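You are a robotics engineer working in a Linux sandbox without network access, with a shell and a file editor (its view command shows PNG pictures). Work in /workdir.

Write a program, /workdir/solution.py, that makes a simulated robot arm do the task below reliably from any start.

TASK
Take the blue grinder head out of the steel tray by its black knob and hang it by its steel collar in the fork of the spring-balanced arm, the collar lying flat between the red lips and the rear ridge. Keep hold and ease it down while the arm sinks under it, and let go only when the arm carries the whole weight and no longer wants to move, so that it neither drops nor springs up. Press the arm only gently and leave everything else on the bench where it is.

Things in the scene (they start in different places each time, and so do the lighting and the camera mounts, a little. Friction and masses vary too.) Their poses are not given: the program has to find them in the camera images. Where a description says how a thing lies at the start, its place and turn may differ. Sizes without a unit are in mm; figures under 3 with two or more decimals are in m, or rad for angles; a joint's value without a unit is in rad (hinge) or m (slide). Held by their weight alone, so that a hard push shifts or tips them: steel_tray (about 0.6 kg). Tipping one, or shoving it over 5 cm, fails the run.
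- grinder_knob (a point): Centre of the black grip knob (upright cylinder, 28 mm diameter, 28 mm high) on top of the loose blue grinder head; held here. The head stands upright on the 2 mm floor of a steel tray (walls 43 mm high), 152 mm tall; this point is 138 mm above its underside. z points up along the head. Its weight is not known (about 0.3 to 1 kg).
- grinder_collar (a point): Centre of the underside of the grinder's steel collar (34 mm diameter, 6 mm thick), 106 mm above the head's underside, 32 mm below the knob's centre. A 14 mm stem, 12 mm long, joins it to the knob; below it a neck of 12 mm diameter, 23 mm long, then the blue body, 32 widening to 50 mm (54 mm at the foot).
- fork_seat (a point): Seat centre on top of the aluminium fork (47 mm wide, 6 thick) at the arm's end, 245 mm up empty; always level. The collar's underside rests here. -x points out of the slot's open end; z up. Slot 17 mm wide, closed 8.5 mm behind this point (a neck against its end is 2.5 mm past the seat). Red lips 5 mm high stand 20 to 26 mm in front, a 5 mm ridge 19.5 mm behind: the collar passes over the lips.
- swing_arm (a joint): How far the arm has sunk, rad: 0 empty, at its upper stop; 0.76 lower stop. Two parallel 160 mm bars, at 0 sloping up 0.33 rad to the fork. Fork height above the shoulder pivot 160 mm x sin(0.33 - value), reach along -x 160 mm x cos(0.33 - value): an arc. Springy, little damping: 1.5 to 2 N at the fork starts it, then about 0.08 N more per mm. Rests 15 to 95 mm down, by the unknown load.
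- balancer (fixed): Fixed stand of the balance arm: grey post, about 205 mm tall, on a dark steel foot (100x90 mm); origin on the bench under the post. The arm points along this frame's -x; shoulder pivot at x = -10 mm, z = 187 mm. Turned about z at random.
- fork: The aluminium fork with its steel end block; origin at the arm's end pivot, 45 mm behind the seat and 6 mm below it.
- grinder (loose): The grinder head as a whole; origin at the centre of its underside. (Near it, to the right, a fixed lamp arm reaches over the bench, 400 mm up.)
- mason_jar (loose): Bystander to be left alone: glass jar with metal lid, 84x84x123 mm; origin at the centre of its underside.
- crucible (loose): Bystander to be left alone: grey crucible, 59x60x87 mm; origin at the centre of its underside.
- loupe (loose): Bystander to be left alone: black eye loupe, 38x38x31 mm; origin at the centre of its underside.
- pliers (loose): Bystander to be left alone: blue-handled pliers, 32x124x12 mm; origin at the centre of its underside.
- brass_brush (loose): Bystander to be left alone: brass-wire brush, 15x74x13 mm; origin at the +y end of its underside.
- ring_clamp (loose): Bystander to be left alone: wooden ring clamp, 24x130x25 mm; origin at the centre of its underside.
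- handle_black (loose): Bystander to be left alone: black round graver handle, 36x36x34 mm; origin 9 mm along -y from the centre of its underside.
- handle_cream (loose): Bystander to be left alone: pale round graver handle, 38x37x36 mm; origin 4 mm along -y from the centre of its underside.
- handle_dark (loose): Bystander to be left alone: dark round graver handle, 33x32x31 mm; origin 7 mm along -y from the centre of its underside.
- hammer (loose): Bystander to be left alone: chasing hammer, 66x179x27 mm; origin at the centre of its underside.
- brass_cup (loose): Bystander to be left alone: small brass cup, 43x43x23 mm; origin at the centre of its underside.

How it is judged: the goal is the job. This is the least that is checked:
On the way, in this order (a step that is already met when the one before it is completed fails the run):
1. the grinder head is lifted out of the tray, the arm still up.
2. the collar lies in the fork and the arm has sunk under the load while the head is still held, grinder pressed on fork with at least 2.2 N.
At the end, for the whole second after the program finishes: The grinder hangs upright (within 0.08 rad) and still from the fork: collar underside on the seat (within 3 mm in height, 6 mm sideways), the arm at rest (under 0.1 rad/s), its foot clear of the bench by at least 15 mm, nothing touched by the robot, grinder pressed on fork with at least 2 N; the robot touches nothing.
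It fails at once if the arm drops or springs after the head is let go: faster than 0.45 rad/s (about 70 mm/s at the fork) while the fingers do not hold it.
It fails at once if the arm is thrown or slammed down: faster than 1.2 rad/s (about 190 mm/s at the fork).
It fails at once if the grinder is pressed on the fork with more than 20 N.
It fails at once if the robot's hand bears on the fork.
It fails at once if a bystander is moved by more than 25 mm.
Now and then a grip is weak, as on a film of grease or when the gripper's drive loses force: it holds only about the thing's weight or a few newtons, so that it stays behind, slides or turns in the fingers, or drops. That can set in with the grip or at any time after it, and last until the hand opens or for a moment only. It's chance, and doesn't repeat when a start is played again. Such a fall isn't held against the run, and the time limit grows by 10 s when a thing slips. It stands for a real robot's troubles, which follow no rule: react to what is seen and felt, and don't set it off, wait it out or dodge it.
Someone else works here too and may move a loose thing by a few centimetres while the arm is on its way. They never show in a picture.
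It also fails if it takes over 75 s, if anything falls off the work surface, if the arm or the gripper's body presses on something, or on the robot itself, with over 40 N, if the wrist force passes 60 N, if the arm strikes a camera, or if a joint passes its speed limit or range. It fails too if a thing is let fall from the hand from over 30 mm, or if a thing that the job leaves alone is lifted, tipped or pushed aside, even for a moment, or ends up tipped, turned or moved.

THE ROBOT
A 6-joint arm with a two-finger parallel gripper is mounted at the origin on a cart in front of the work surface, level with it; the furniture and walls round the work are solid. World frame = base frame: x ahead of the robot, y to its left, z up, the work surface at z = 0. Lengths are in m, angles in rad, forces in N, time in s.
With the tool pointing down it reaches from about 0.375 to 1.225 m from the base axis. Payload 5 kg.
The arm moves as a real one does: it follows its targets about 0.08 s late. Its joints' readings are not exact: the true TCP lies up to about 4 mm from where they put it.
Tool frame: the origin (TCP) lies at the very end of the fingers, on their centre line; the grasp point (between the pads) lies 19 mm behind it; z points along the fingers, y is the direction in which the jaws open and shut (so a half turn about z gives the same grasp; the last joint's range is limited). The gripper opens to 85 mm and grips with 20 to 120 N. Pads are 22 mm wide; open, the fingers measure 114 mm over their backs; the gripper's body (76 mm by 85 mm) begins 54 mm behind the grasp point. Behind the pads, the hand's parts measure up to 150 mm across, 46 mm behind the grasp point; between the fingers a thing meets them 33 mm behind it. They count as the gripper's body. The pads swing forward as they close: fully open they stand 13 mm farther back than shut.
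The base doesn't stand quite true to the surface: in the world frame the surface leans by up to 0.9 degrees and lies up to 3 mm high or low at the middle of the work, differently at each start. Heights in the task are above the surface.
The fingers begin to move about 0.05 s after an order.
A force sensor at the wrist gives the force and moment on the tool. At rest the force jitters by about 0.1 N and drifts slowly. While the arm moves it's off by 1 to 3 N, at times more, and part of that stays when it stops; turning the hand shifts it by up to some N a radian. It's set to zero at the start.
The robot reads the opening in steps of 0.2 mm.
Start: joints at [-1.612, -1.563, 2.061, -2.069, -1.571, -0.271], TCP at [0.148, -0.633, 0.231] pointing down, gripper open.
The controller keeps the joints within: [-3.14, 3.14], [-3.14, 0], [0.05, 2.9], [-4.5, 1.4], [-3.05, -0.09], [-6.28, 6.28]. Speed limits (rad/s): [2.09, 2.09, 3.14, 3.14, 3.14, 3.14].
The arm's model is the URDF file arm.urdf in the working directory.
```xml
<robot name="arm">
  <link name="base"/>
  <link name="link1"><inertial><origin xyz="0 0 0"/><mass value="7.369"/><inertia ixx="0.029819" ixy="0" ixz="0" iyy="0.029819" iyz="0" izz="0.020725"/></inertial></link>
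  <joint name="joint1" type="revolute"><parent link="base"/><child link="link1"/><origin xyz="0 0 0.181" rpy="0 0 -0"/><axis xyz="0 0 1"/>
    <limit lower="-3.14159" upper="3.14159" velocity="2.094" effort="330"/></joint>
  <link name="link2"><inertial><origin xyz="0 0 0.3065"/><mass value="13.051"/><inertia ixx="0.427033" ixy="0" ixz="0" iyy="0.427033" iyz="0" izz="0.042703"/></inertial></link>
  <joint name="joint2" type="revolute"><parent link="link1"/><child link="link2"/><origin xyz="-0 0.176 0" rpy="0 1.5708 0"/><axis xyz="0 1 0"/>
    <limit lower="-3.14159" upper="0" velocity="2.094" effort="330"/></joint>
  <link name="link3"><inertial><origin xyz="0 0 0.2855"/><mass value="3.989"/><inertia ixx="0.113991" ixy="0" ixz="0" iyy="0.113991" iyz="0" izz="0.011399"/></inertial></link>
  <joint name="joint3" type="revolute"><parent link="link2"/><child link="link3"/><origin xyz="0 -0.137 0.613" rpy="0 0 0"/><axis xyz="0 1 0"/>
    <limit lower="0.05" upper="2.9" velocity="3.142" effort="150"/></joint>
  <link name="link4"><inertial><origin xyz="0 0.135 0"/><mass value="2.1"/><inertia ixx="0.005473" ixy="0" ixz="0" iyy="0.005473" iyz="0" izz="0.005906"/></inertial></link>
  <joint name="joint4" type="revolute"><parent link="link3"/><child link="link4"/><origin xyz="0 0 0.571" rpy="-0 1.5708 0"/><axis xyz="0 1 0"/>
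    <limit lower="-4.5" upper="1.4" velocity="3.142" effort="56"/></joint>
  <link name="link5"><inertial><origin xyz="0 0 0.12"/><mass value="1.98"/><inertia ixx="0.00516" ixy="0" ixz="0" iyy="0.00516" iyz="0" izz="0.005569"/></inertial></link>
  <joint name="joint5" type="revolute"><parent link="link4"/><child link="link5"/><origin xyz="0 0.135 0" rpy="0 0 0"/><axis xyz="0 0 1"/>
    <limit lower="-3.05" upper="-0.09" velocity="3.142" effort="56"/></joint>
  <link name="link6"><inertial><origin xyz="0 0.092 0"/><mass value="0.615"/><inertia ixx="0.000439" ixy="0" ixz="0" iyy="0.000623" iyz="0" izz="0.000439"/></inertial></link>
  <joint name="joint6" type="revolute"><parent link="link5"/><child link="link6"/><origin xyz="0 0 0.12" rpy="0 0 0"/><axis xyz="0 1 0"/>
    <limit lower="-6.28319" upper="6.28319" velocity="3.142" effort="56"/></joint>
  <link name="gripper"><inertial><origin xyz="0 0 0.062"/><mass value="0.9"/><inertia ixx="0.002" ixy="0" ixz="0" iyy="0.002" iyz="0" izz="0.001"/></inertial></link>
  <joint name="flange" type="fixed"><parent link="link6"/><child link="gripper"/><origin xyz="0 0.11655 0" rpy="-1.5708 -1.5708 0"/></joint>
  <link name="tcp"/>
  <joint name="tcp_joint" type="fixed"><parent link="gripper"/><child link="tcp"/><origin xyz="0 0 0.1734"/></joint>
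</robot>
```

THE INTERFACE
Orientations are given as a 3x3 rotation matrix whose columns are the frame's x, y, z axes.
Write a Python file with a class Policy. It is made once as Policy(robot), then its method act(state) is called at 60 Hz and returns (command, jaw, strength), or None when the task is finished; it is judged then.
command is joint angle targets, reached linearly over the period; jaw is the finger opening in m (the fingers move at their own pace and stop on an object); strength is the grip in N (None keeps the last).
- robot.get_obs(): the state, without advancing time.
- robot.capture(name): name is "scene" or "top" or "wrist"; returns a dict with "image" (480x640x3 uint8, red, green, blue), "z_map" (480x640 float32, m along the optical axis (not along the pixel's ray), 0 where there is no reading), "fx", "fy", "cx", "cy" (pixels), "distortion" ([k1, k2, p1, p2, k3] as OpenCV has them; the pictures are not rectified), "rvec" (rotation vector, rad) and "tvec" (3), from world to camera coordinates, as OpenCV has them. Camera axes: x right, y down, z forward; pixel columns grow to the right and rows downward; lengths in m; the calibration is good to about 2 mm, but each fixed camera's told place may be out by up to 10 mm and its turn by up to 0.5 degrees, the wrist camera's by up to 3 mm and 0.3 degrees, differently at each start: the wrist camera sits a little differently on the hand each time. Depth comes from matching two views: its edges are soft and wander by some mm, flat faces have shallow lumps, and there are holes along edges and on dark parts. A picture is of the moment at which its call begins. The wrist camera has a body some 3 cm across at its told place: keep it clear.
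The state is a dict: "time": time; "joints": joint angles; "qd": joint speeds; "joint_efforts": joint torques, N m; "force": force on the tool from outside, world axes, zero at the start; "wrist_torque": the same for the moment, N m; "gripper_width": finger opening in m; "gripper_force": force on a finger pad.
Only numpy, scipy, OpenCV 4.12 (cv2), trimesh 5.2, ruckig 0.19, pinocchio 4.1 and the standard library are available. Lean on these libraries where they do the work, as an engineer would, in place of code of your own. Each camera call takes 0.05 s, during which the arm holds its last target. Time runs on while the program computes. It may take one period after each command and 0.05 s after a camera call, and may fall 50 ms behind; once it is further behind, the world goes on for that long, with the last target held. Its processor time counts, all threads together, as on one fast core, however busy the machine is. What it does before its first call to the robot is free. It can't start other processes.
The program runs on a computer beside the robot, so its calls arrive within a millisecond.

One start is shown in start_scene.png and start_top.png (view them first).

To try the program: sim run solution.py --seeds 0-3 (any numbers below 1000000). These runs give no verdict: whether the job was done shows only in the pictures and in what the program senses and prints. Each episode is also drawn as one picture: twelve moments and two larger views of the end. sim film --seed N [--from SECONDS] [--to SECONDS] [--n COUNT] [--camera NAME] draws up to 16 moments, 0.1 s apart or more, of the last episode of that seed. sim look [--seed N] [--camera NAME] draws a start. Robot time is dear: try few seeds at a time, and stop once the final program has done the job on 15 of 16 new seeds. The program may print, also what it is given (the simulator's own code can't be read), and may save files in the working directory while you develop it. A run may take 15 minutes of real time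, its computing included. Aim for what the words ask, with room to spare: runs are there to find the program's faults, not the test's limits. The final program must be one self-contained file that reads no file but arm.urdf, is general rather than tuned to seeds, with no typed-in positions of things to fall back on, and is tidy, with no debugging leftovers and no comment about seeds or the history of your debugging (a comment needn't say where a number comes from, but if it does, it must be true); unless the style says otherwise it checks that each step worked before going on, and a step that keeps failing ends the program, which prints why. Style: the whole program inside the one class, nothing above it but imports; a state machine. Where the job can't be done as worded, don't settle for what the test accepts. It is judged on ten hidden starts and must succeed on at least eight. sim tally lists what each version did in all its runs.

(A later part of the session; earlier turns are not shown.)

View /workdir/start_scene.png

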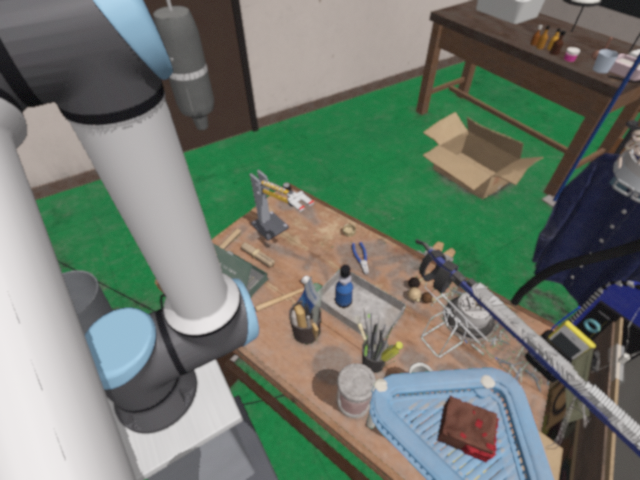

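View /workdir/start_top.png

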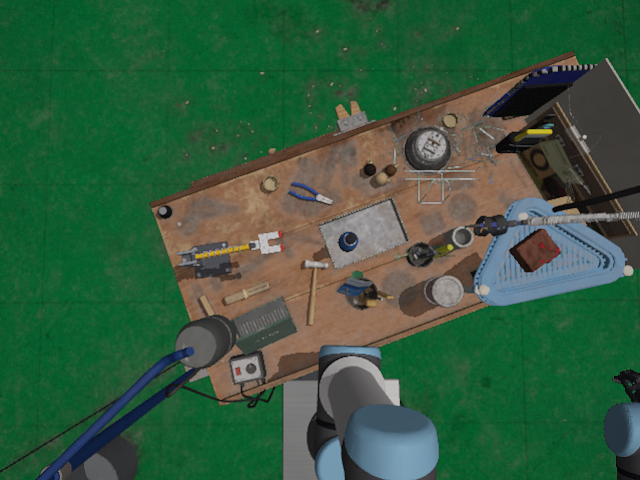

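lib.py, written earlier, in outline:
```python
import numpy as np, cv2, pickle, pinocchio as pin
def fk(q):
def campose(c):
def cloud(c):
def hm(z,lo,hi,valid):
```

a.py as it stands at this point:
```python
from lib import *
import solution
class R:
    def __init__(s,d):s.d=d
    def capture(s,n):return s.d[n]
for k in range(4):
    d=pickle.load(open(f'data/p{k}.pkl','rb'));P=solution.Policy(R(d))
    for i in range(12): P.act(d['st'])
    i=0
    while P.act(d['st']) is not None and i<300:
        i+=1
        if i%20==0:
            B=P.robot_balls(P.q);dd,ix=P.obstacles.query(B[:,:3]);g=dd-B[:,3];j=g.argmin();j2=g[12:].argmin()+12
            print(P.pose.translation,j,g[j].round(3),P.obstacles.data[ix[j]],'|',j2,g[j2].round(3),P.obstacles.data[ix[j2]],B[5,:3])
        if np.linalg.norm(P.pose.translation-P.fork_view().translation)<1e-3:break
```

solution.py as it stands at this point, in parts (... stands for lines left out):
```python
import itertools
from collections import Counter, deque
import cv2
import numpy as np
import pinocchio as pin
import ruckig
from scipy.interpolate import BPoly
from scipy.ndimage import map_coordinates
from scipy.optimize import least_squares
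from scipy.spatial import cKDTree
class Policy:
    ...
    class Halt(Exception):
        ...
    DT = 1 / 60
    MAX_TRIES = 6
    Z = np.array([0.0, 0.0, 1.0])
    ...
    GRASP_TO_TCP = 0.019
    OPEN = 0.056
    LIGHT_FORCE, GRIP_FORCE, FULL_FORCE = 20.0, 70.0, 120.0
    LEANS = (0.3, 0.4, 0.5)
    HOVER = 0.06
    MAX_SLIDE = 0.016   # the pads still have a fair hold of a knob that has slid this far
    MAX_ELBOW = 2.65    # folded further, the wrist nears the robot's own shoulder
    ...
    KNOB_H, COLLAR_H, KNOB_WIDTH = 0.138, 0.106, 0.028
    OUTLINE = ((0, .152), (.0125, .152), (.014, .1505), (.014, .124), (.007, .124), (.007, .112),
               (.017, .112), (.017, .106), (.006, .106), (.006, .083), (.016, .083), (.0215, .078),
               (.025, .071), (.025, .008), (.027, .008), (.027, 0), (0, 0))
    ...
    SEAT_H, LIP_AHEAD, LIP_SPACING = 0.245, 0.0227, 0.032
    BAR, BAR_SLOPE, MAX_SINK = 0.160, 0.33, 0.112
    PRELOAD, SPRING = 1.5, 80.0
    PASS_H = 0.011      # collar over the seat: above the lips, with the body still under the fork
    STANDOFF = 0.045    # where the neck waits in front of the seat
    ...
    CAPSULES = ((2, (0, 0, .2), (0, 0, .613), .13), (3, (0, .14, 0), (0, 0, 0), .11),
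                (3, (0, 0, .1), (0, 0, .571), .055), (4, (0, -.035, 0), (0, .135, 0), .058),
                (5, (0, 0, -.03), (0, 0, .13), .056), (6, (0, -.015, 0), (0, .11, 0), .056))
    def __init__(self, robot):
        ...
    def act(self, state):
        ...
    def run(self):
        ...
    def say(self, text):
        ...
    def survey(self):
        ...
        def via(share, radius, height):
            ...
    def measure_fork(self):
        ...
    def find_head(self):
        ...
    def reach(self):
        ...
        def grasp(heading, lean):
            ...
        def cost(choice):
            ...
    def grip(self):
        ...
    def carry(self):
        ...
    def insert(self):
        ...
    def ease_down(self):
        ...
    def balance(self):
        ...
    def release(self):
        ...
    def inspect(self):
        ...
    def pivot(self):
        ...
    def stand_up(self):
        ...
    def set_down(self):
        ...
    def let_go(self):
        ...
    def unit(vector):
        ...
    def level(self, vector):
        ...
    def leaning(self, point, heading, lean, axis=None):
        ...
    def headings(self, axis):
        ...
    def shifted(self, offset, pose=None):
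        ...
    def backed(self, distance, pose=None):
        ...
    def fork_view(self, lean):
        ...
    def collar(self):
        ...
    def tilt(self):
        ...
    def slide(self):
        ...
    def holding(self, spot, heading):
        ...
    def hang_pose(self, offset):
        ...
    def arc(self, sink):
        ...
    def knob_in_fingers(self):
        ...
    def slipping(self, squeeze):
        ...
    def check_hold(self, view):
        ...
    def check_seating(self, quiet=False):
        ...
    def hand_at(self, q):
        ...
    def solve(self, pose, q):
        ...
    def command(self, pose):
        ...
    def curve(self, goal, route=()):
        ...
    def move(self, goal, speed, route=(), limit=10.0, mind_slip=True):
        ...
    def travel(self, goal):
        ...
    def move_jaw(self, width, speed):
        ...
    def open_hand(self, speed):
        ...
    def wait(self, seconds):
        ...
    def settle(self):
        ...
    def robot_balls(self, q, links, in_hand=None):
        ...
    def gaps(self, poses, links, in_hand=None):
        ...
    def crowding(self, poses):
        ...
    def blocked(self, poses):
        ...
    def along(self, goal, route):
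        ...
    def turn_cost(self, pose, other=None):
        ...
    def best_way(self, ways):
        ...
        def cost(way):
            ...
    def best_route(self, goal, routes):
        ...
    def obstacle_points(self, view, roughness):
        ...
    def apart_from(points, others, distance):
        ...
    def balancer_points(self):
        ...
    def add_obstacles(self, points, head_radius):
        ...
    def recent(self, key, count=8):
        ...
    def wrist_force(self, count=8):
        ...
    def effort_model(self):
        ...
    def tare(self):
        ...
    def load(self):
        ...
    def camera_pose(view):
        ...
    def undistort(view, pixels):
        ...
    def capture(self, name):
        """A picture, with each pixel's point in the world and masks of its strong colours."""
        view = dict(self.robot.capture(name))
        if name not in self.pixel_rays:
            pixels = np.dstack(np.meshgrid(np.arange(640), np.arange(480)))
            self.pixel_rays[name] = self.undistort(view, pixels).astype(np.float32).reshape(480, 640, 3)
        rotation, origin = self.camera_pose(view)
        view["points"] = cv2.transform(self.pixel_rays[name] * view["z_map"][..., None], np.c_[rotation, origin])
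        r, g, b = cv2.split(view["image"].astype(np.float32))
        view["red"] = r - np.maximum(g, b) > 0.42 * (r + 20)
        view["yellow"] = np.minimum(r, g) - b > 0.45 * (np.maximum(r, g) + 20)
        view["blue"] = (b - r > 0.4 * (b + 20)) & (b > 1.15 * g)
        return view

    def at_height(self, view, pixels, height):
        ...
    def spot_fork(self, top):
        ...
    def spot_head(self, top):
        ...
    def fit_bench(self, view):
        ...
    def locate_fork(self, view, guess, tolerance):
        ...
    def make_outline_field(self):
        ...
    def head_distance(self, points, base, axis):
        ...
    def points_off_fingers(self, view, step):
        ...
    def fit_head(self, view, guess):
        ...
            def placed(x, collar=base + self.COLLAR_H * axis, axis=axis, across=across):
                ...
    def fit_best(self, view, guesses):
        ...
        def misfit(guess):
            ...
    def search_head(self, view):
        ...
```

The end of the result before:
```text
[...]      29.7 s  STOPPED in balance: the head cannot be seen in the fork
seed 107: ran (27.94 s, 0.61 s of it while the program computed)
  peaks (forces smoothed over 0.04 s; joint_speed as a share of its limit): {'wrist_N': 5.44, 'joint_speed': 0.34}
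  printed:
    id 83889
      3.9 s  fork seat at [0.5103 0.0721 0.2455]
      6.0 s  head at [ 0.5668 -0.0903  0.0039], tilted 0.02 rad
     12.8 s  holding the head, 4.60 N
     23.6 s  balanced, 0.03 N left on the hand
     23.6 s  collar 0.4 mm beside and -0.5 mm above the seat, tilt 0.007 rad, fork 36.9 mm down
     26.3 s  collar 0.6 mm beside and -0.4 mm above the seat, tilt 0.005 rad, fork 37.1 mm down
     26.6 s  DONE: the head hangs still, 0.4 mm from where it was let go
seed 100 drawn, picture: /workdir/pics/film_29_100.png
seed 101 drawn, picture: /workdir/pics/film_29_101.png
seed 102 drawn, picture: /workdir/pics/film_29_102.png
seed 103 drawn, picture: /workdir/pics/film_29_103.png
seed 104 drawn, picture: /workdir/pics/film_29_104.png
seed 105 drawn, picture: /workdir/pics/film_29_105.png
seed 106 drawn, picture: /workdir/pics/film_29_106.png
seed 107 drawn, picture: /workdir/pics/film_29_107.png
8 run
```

```bash
cd /workdir; cat > a.py <<'E'
from lib import *
import solution
class R:
    def capture(s,n):return s.c
r=R();P=solution.Policy(r);o=[]
for f,i in ((32823,0),(77189,-1),(37585,2),(37585,4),(37585,-1)):
    L,C=pickle.load(open(f'data/r{f}.pkl','rb'));r.c=C[i];v=P.capture(C[i]['name'])
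    im=v['image'][...,::-1];m=np.dstack([v['blue'],v['yellow'],v['red']]).astype(np.uint8)*255;h=hm(v['points'][...,2],0,.3,v['z_map']>0)
    if i==0: P.obs=L[0];print(P.spot_fork(v),P.spot_head(v));im,m,h=[cv2.resize(x[130:370,130:450],(640,480),interpolation=cv2.INTER_NEAREST) for x in (im,m,h)]
    o.append(np.hstack([im,m,h]))
cv2.imwrite('pics/a.png',cv2.resize(np.vstack(o),None,fx=.85,fy=.85))
E
python3 a.py
```

View /workdir/pics/a.png

```text
(array([0.5397, 0.1476, 0.245 ]), array([ 0.2525, -0.9676,  0.    ])) None
```

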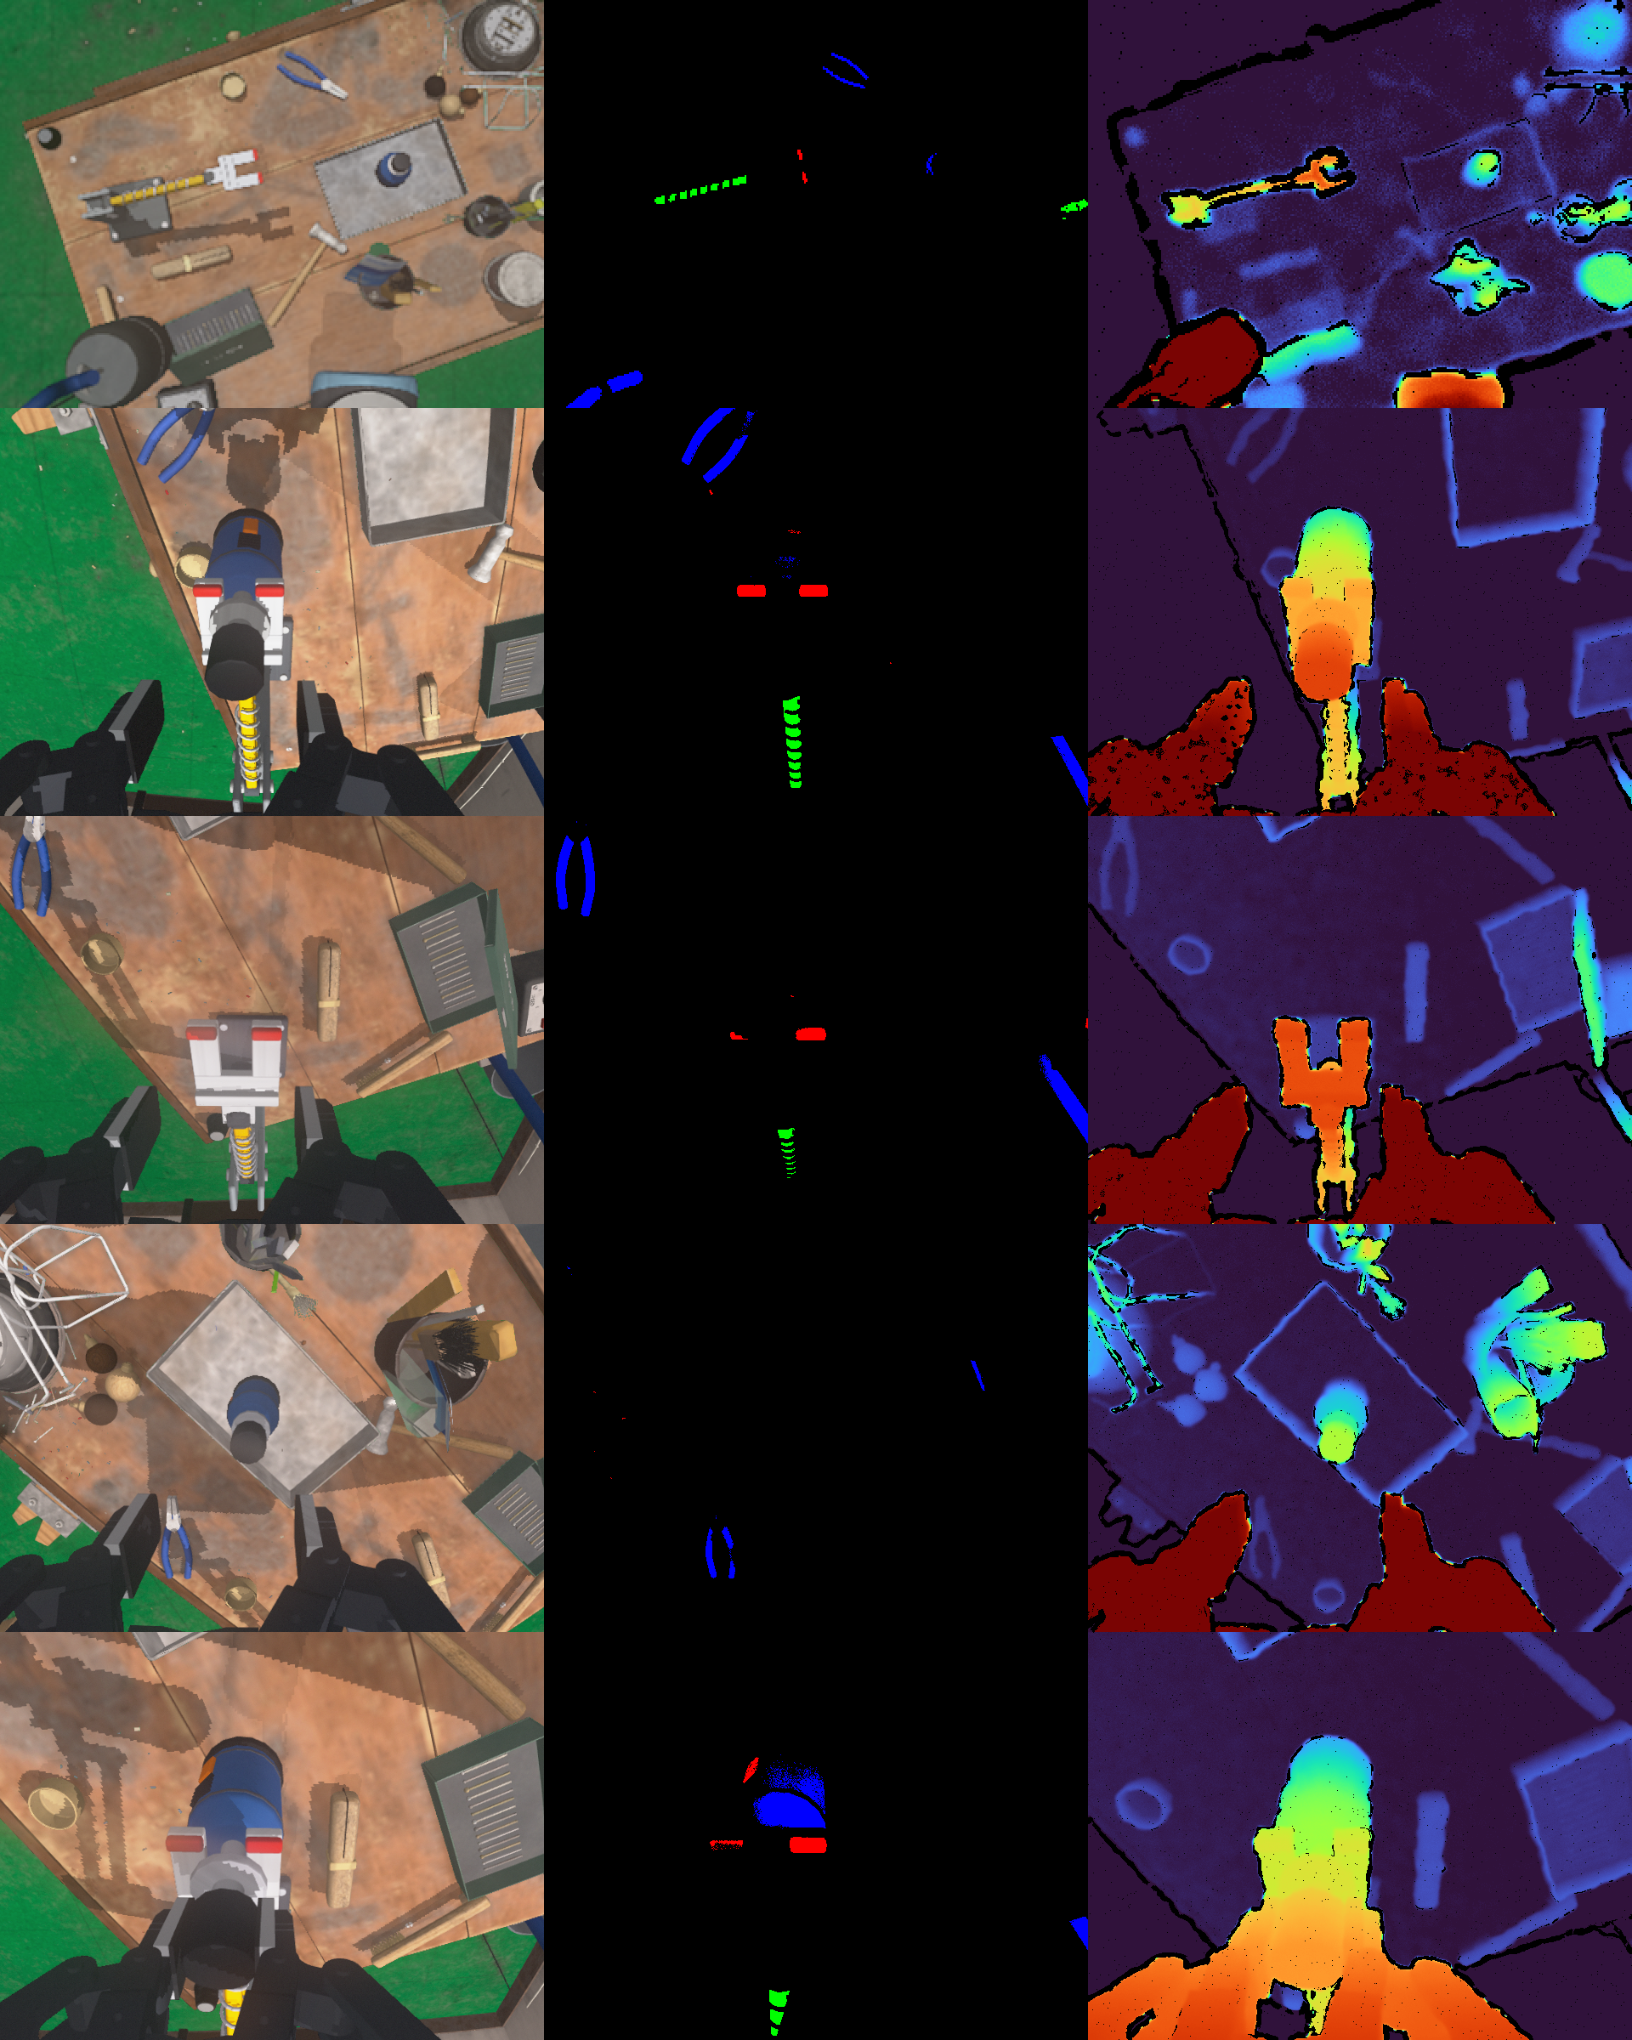

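```bash
cd /workdir; cat > a.py <<'E'
from lib import *
import glob
def masks(im):
    hsv=cv2.cvtColor(cv2.GaussianBlur(im,(3,3),0.6).astype(np.float32),cv2.COLOR_RGB2HSV);h,s,v=cv2.split(hsv);ch=s*v
    return h,ch,v
rows=[];tops=[]
def mk(im):
    r,g,b=cv2.split(im.astype(np.float32))
    red=r-g-2.0*np.abs(g-b)>25
    yel=np.minimum(r,g)-b-1.0*np.abs(r-g)>35
    blue=(b-r>10+.1*b)&(b-g>.3*(b-r))
    return np.dstack([blue,yel,red]).astype(np.uint8)*255
for f in sorted(glob.glob('data/r*.pkl')):
    L,C=pickle.load(open(f,'rb'));t=C[0]['image'][150:340,150:450];tops.append(np.hstack([t[...,::-1],mk(t)]))
    W=[c for c in C if c['name']=='wrist']
    if W:
        ims=[W[i]['image'][40:440,150:450] for i in (0,2,-1)]
        rows.append(cv2.resize(np.hstack([np.hstack([i[...,::-1],mk(i)]) for i in ims]),None,fx=.5,fy=.5,interpolation=cv2.INTER_AREA))
def grid(x,n):
    x=x+[np.zeros_like(x[0])]*(-len(x)%n);return np.vstack([np.hstack(x[i:i+n]) for i in range(0,len(x),n)])
cv2.imwrite('pics/a.png',grid(tops,3));cv2.imwrite('pics/b.png',grid(rows,2))
L,C=pickle.load(open('data/r37585.pkl','rb'))
for c,pts in ((C[-1],[(215,245),(215,255),(310,245),(290,150),(270,200),(240,155),(400,300)]),(C[4],[(300,200),(280,220),(330,180)]),(C[2],[(235,258),(310,258)])):
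    print([c['image'][v,u].tolist() for u,v in pts])
E
python3 a.py
```

View /workdir/pics/a.png

View /workdir/pics/b.png

```text
[[170, 90, 81], [165, 89, 80], [158, 60, 63], [57, 68, 102], [55, 76, 119], [90, 59, 44], [205, 168, 134]]
[[73, 85, 116], [68, 82, 116], [198, 183, 178]]
[[169, 98, 90], [224, 83, 77]]
```

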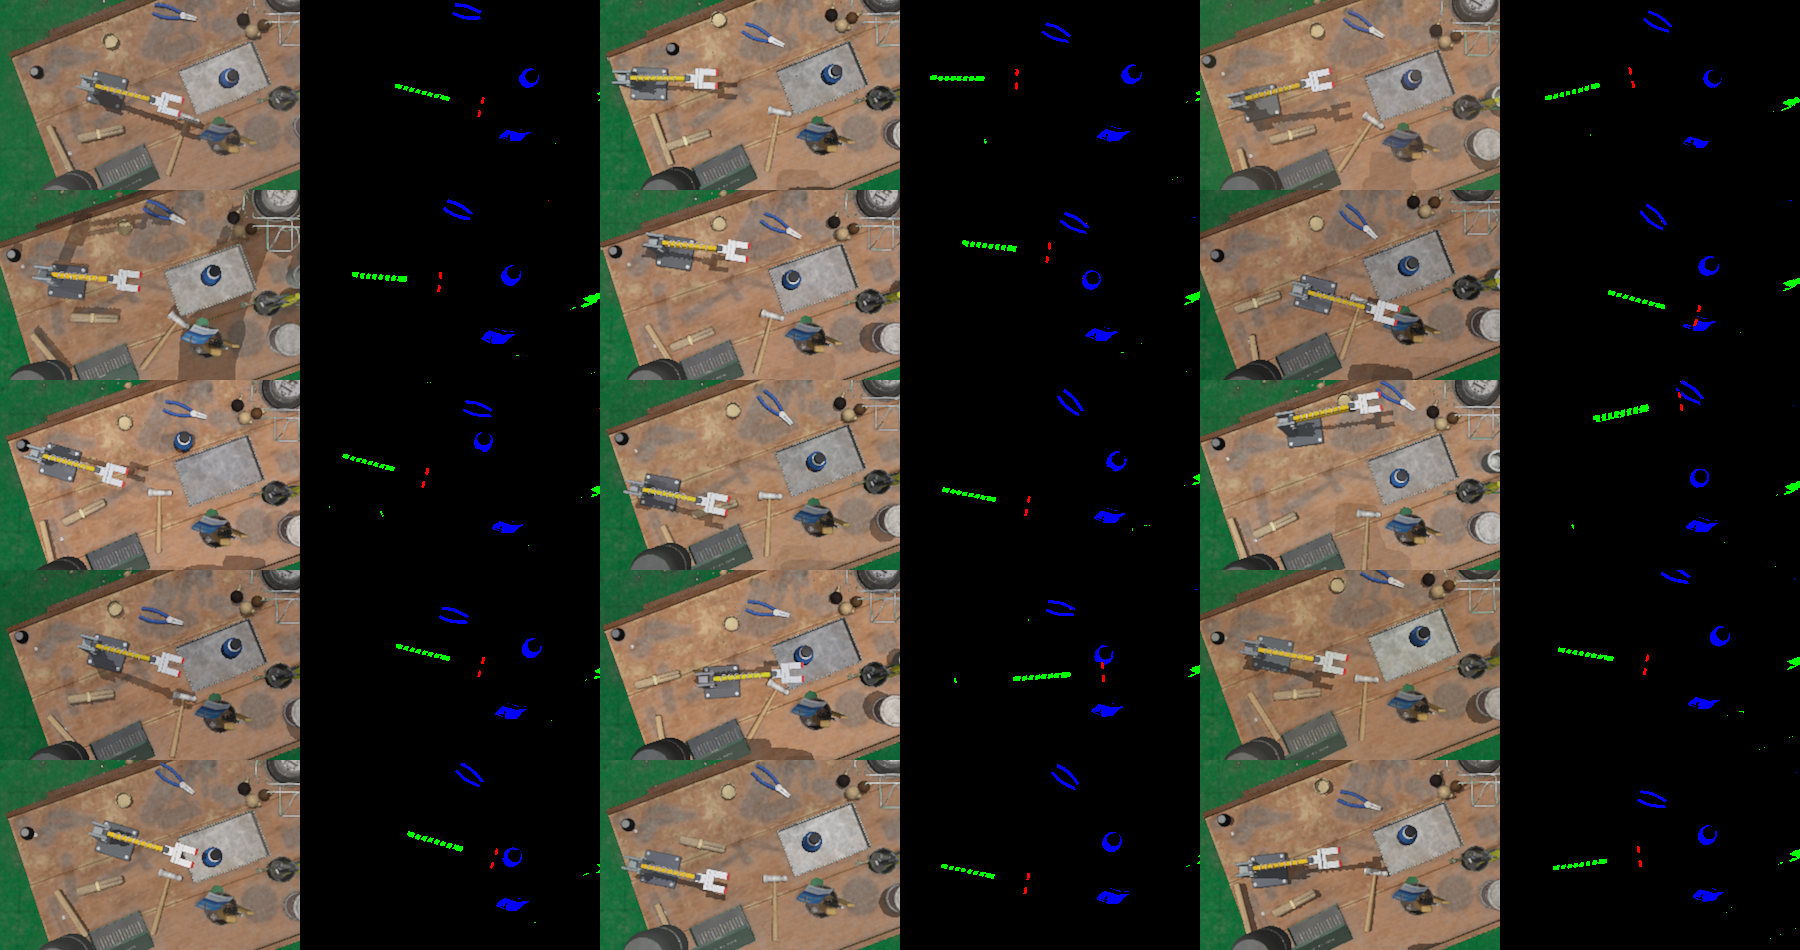

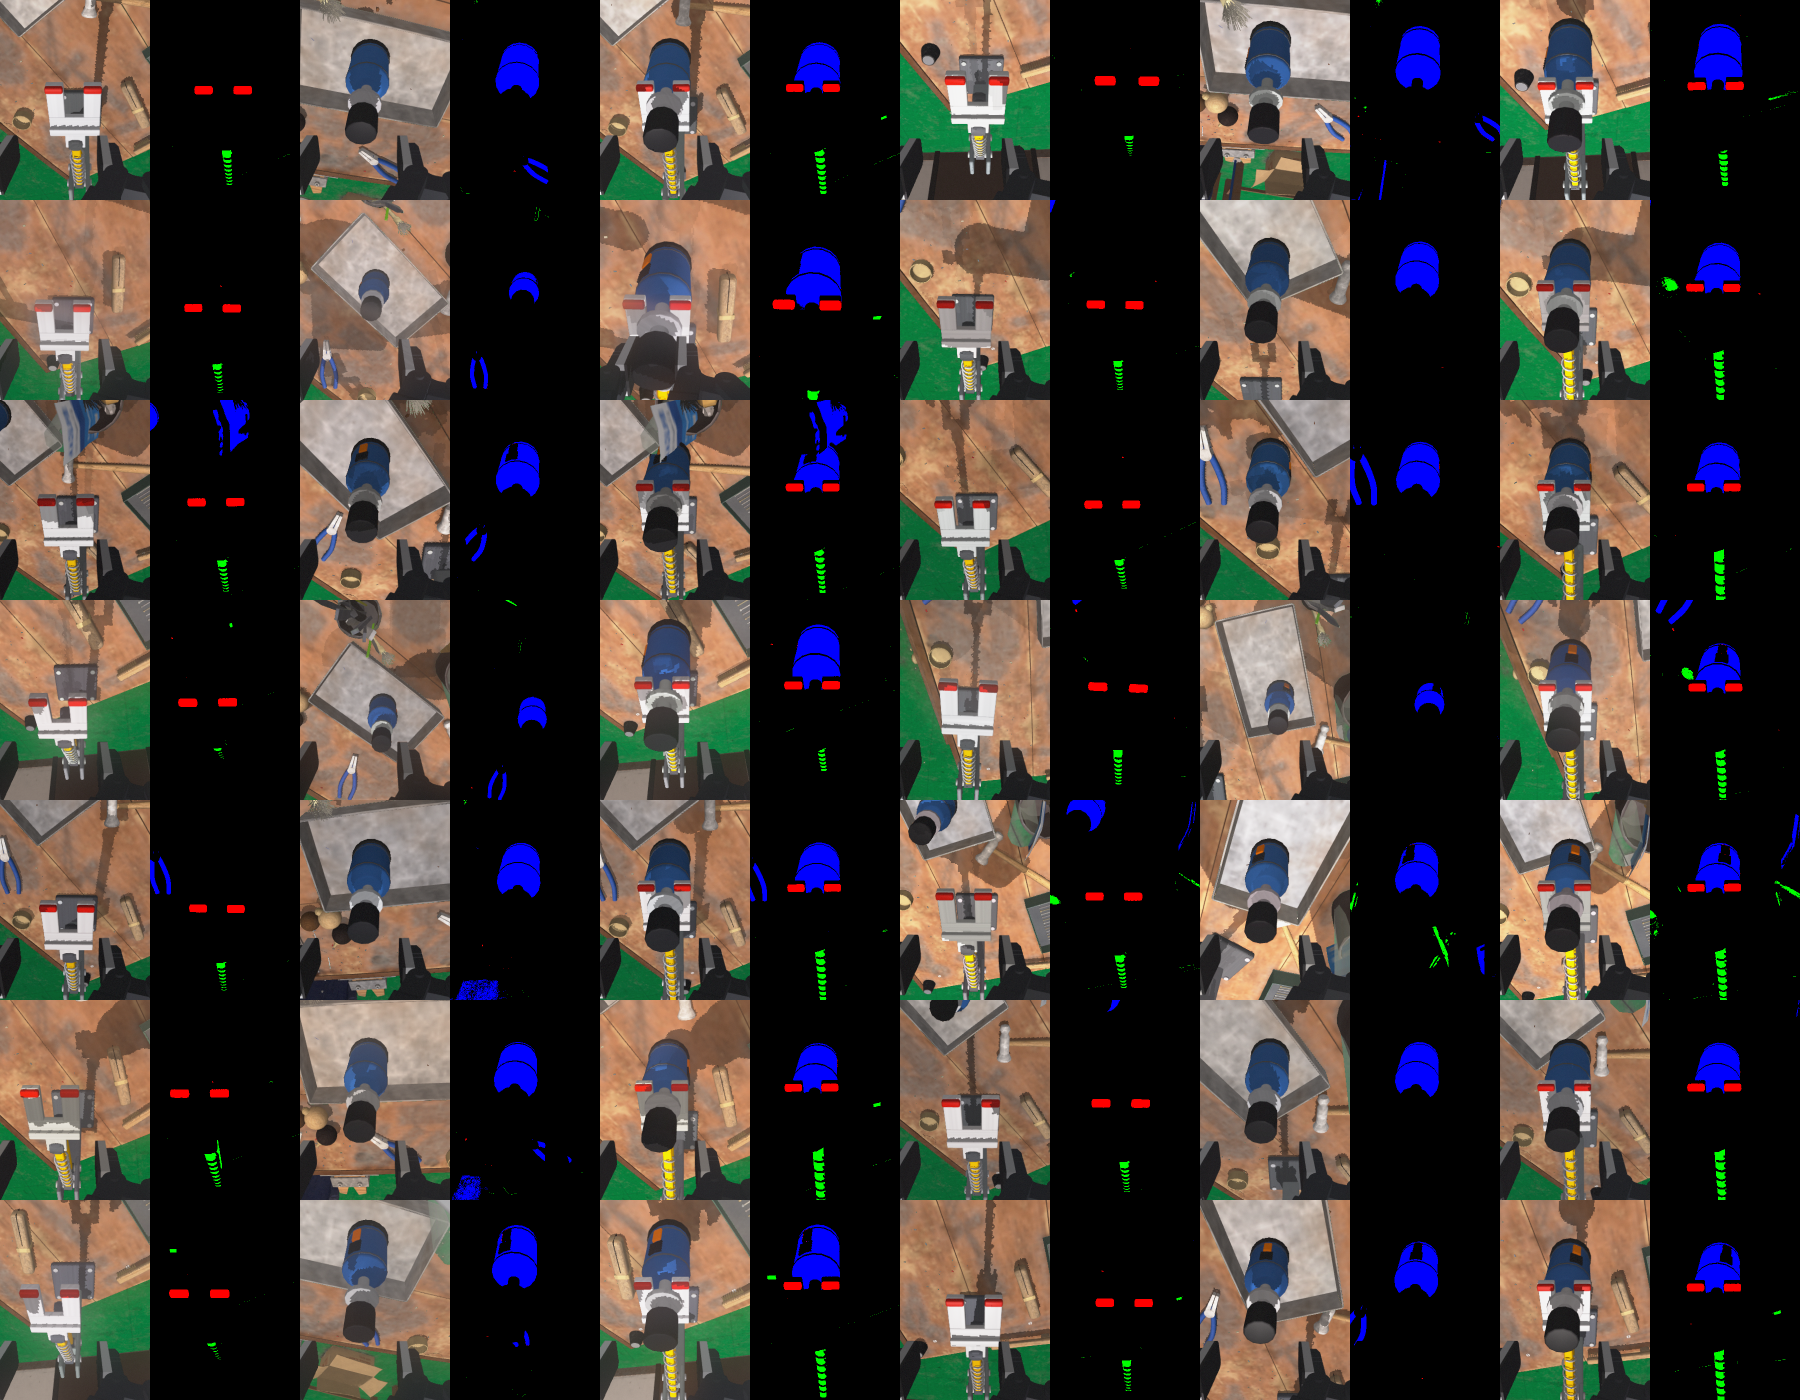

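```bash
cd /workdir; cat > edit6.py <<'E'
exec(open('edit.py').read().split("rep('''")[0])
rep('''"""A picture, with each pixel's point in the world and masks of its strong colours."""''','''"""A picture, with each pixel's point in the world and masks of its strong colours.

        The masks rest on differences between the channels, which outlast glare on the lens.
        """''')
between('''        view["red"] =''','''        return view''','''        view["red"] = r - g - 2 * np.abs(g - b) > 22
        view["yellow"] = np.minimum(r, g) - b - np.abs(r - g) > 30
        view["blue"] = (b - r > 8 + 0.1 * b) & (b - g > 0.3 * (b - r))
''')
open('solution.py','w').write(s)
E
python3 edit6.py
cat > off3.py <<'E'
from lib import *
import solution,glob,collections
class R:
    def capture(s,n):return s.c
r=R();P=solution.Policy(r);rng=np.random.default_rng(1);fail=collections.Counter();err=collections.defaultdict(list)
def aug(c,on):
    if not on: return c,None
    im=c['image'].astype(np.float32);g=rng.uniform(.75,1.2);wb=rng.uniform(.94,1.06,3);v=rng.uniform(0,.25);s=rng.uniform(.1,.9)
    im=cv2.GaussianBlur(im,(0,0),s)*g*wb*(1-v)+v*230+rng.normal(0,2,im.shape)
    return dict(c,image=np.uint8(np.clip(im,0,255))),(round(g,2),wb.round(2),round(v,2),round(s,1))
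for f in sorted(glob.glob('data/r*.pkl')):
    L,C=pickle.load(open(f,'rb'));W=[c for c in C if c['name']=='wrist'];ref={}
    for n in range(9):
        def at(c):
            r.c,P.a=aug(c,n>0);P.pose=pin.SE3(c['pose']);P.obs=dict(gripper_width=c['w'],time=0);return P.capture(c['name'])
        def chk(k,x):
            if x is None: fail[k]+=1;print(f,k,P.a) if k!='scenefork' else 0;return
            if n==0: ref[k]=x
            elif k in ref: err[k].append(np.linalg.norm(x[0]-ref[k][0]))
        P.up=P.Z;v=at(C[0]);chk('topfork',P.spot_fork(v));h=P.spot_head(v);chk('tophead',None if h is None else (h,))
        x=P.spot_fork(at(C[1]));chk('scenefork',x)
        if n==0 and x: print('scene vs top',x[0]-ref['topfork'][0])
        if not W: continue
        P.seat,P.out=ref['topfork'];P.head=(ref['tophead'][0],P.Z);v=at(W[0]);P.fit_bench(v);chk('fork',P.locate_fork(v,P.seat,.035))
        chk('search',P.search_head(at(W[1] if '37585' not in f else W[2])))
        v=at(W[-1]);k=P.locate_fork(v,P.seat-.05*P.Z,.07);chk('endfork',k)
        if k: chk('endhead',P.fit_head(v,(k[0]-.106*P.up,P.up)))
print(fail);print({k:(len(v),np.round(np.max(v)*1e3,2)) for k,v in err.items()})
E
python3 off3.py
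```

```text
scene vs top [-0.0159 -0.0019  0.    ]
scene vs top [-0.0088 -0.0011  0.    ]
data/r121371.pkl fork (1.04, array([1.03, 0.96, 1.04]), 0.17, 0.5)
data/r121371.pkl endfork (1.13, array([1.06, 0.94, 0.96]), 0.12, 0.2)
scene vs top [0.0042 0.0126 0.    ]
data/r37585.pkl endfork (0.89, array([1.05, 0.96, 1.06]), 0.15, 0.4)
scene vs top [-0.0044  0.0062 -0.    ]
scene vs top [-0.0077  0.0045  0.    ]
scene vs top [-0.0082  0.0009 -0.    ]
scene vs top [ 0.0091  0.015  -0.    ]
scene vs top [-0.0129 -0.0283 -0.    ]
scene vs top [ 0.0031  0.0012 -0.    ]
scene vs top [-0.0002 -0.0016 -0.    ]
scene vs top [ 0.0108 -0.01    0.    ]
scene vs top [-0.0027  0.007  -0.    ]
scene vs top [ 0.0039 -0.0044  0.    ]
data/r93016.pkl fork (1.19, array([1.04, 0.96, 1.03]), 0.01, 0.8)
data/r93016.pkl fork (1.01, array([1.06, 0.95, 1.02]), 0.05, 0.8)
scene vs top [-0.0148  0.0069  0.    ]
Counter({'fork': 3, 'scenefork': 3, 'endfork': 2})
{'topfork': (120, np.float64(615.2)), 'tophead': (120, np.float64(3.84)), 'scenefork': (110, np.float64(681.9)), 'fork': (109, np.float64(0.71)), 'search': (112, np.float64(1.2)), 'endfork': (110, np.float64(0.7)), 'endhead': (110, np.float64(0.33))}
```

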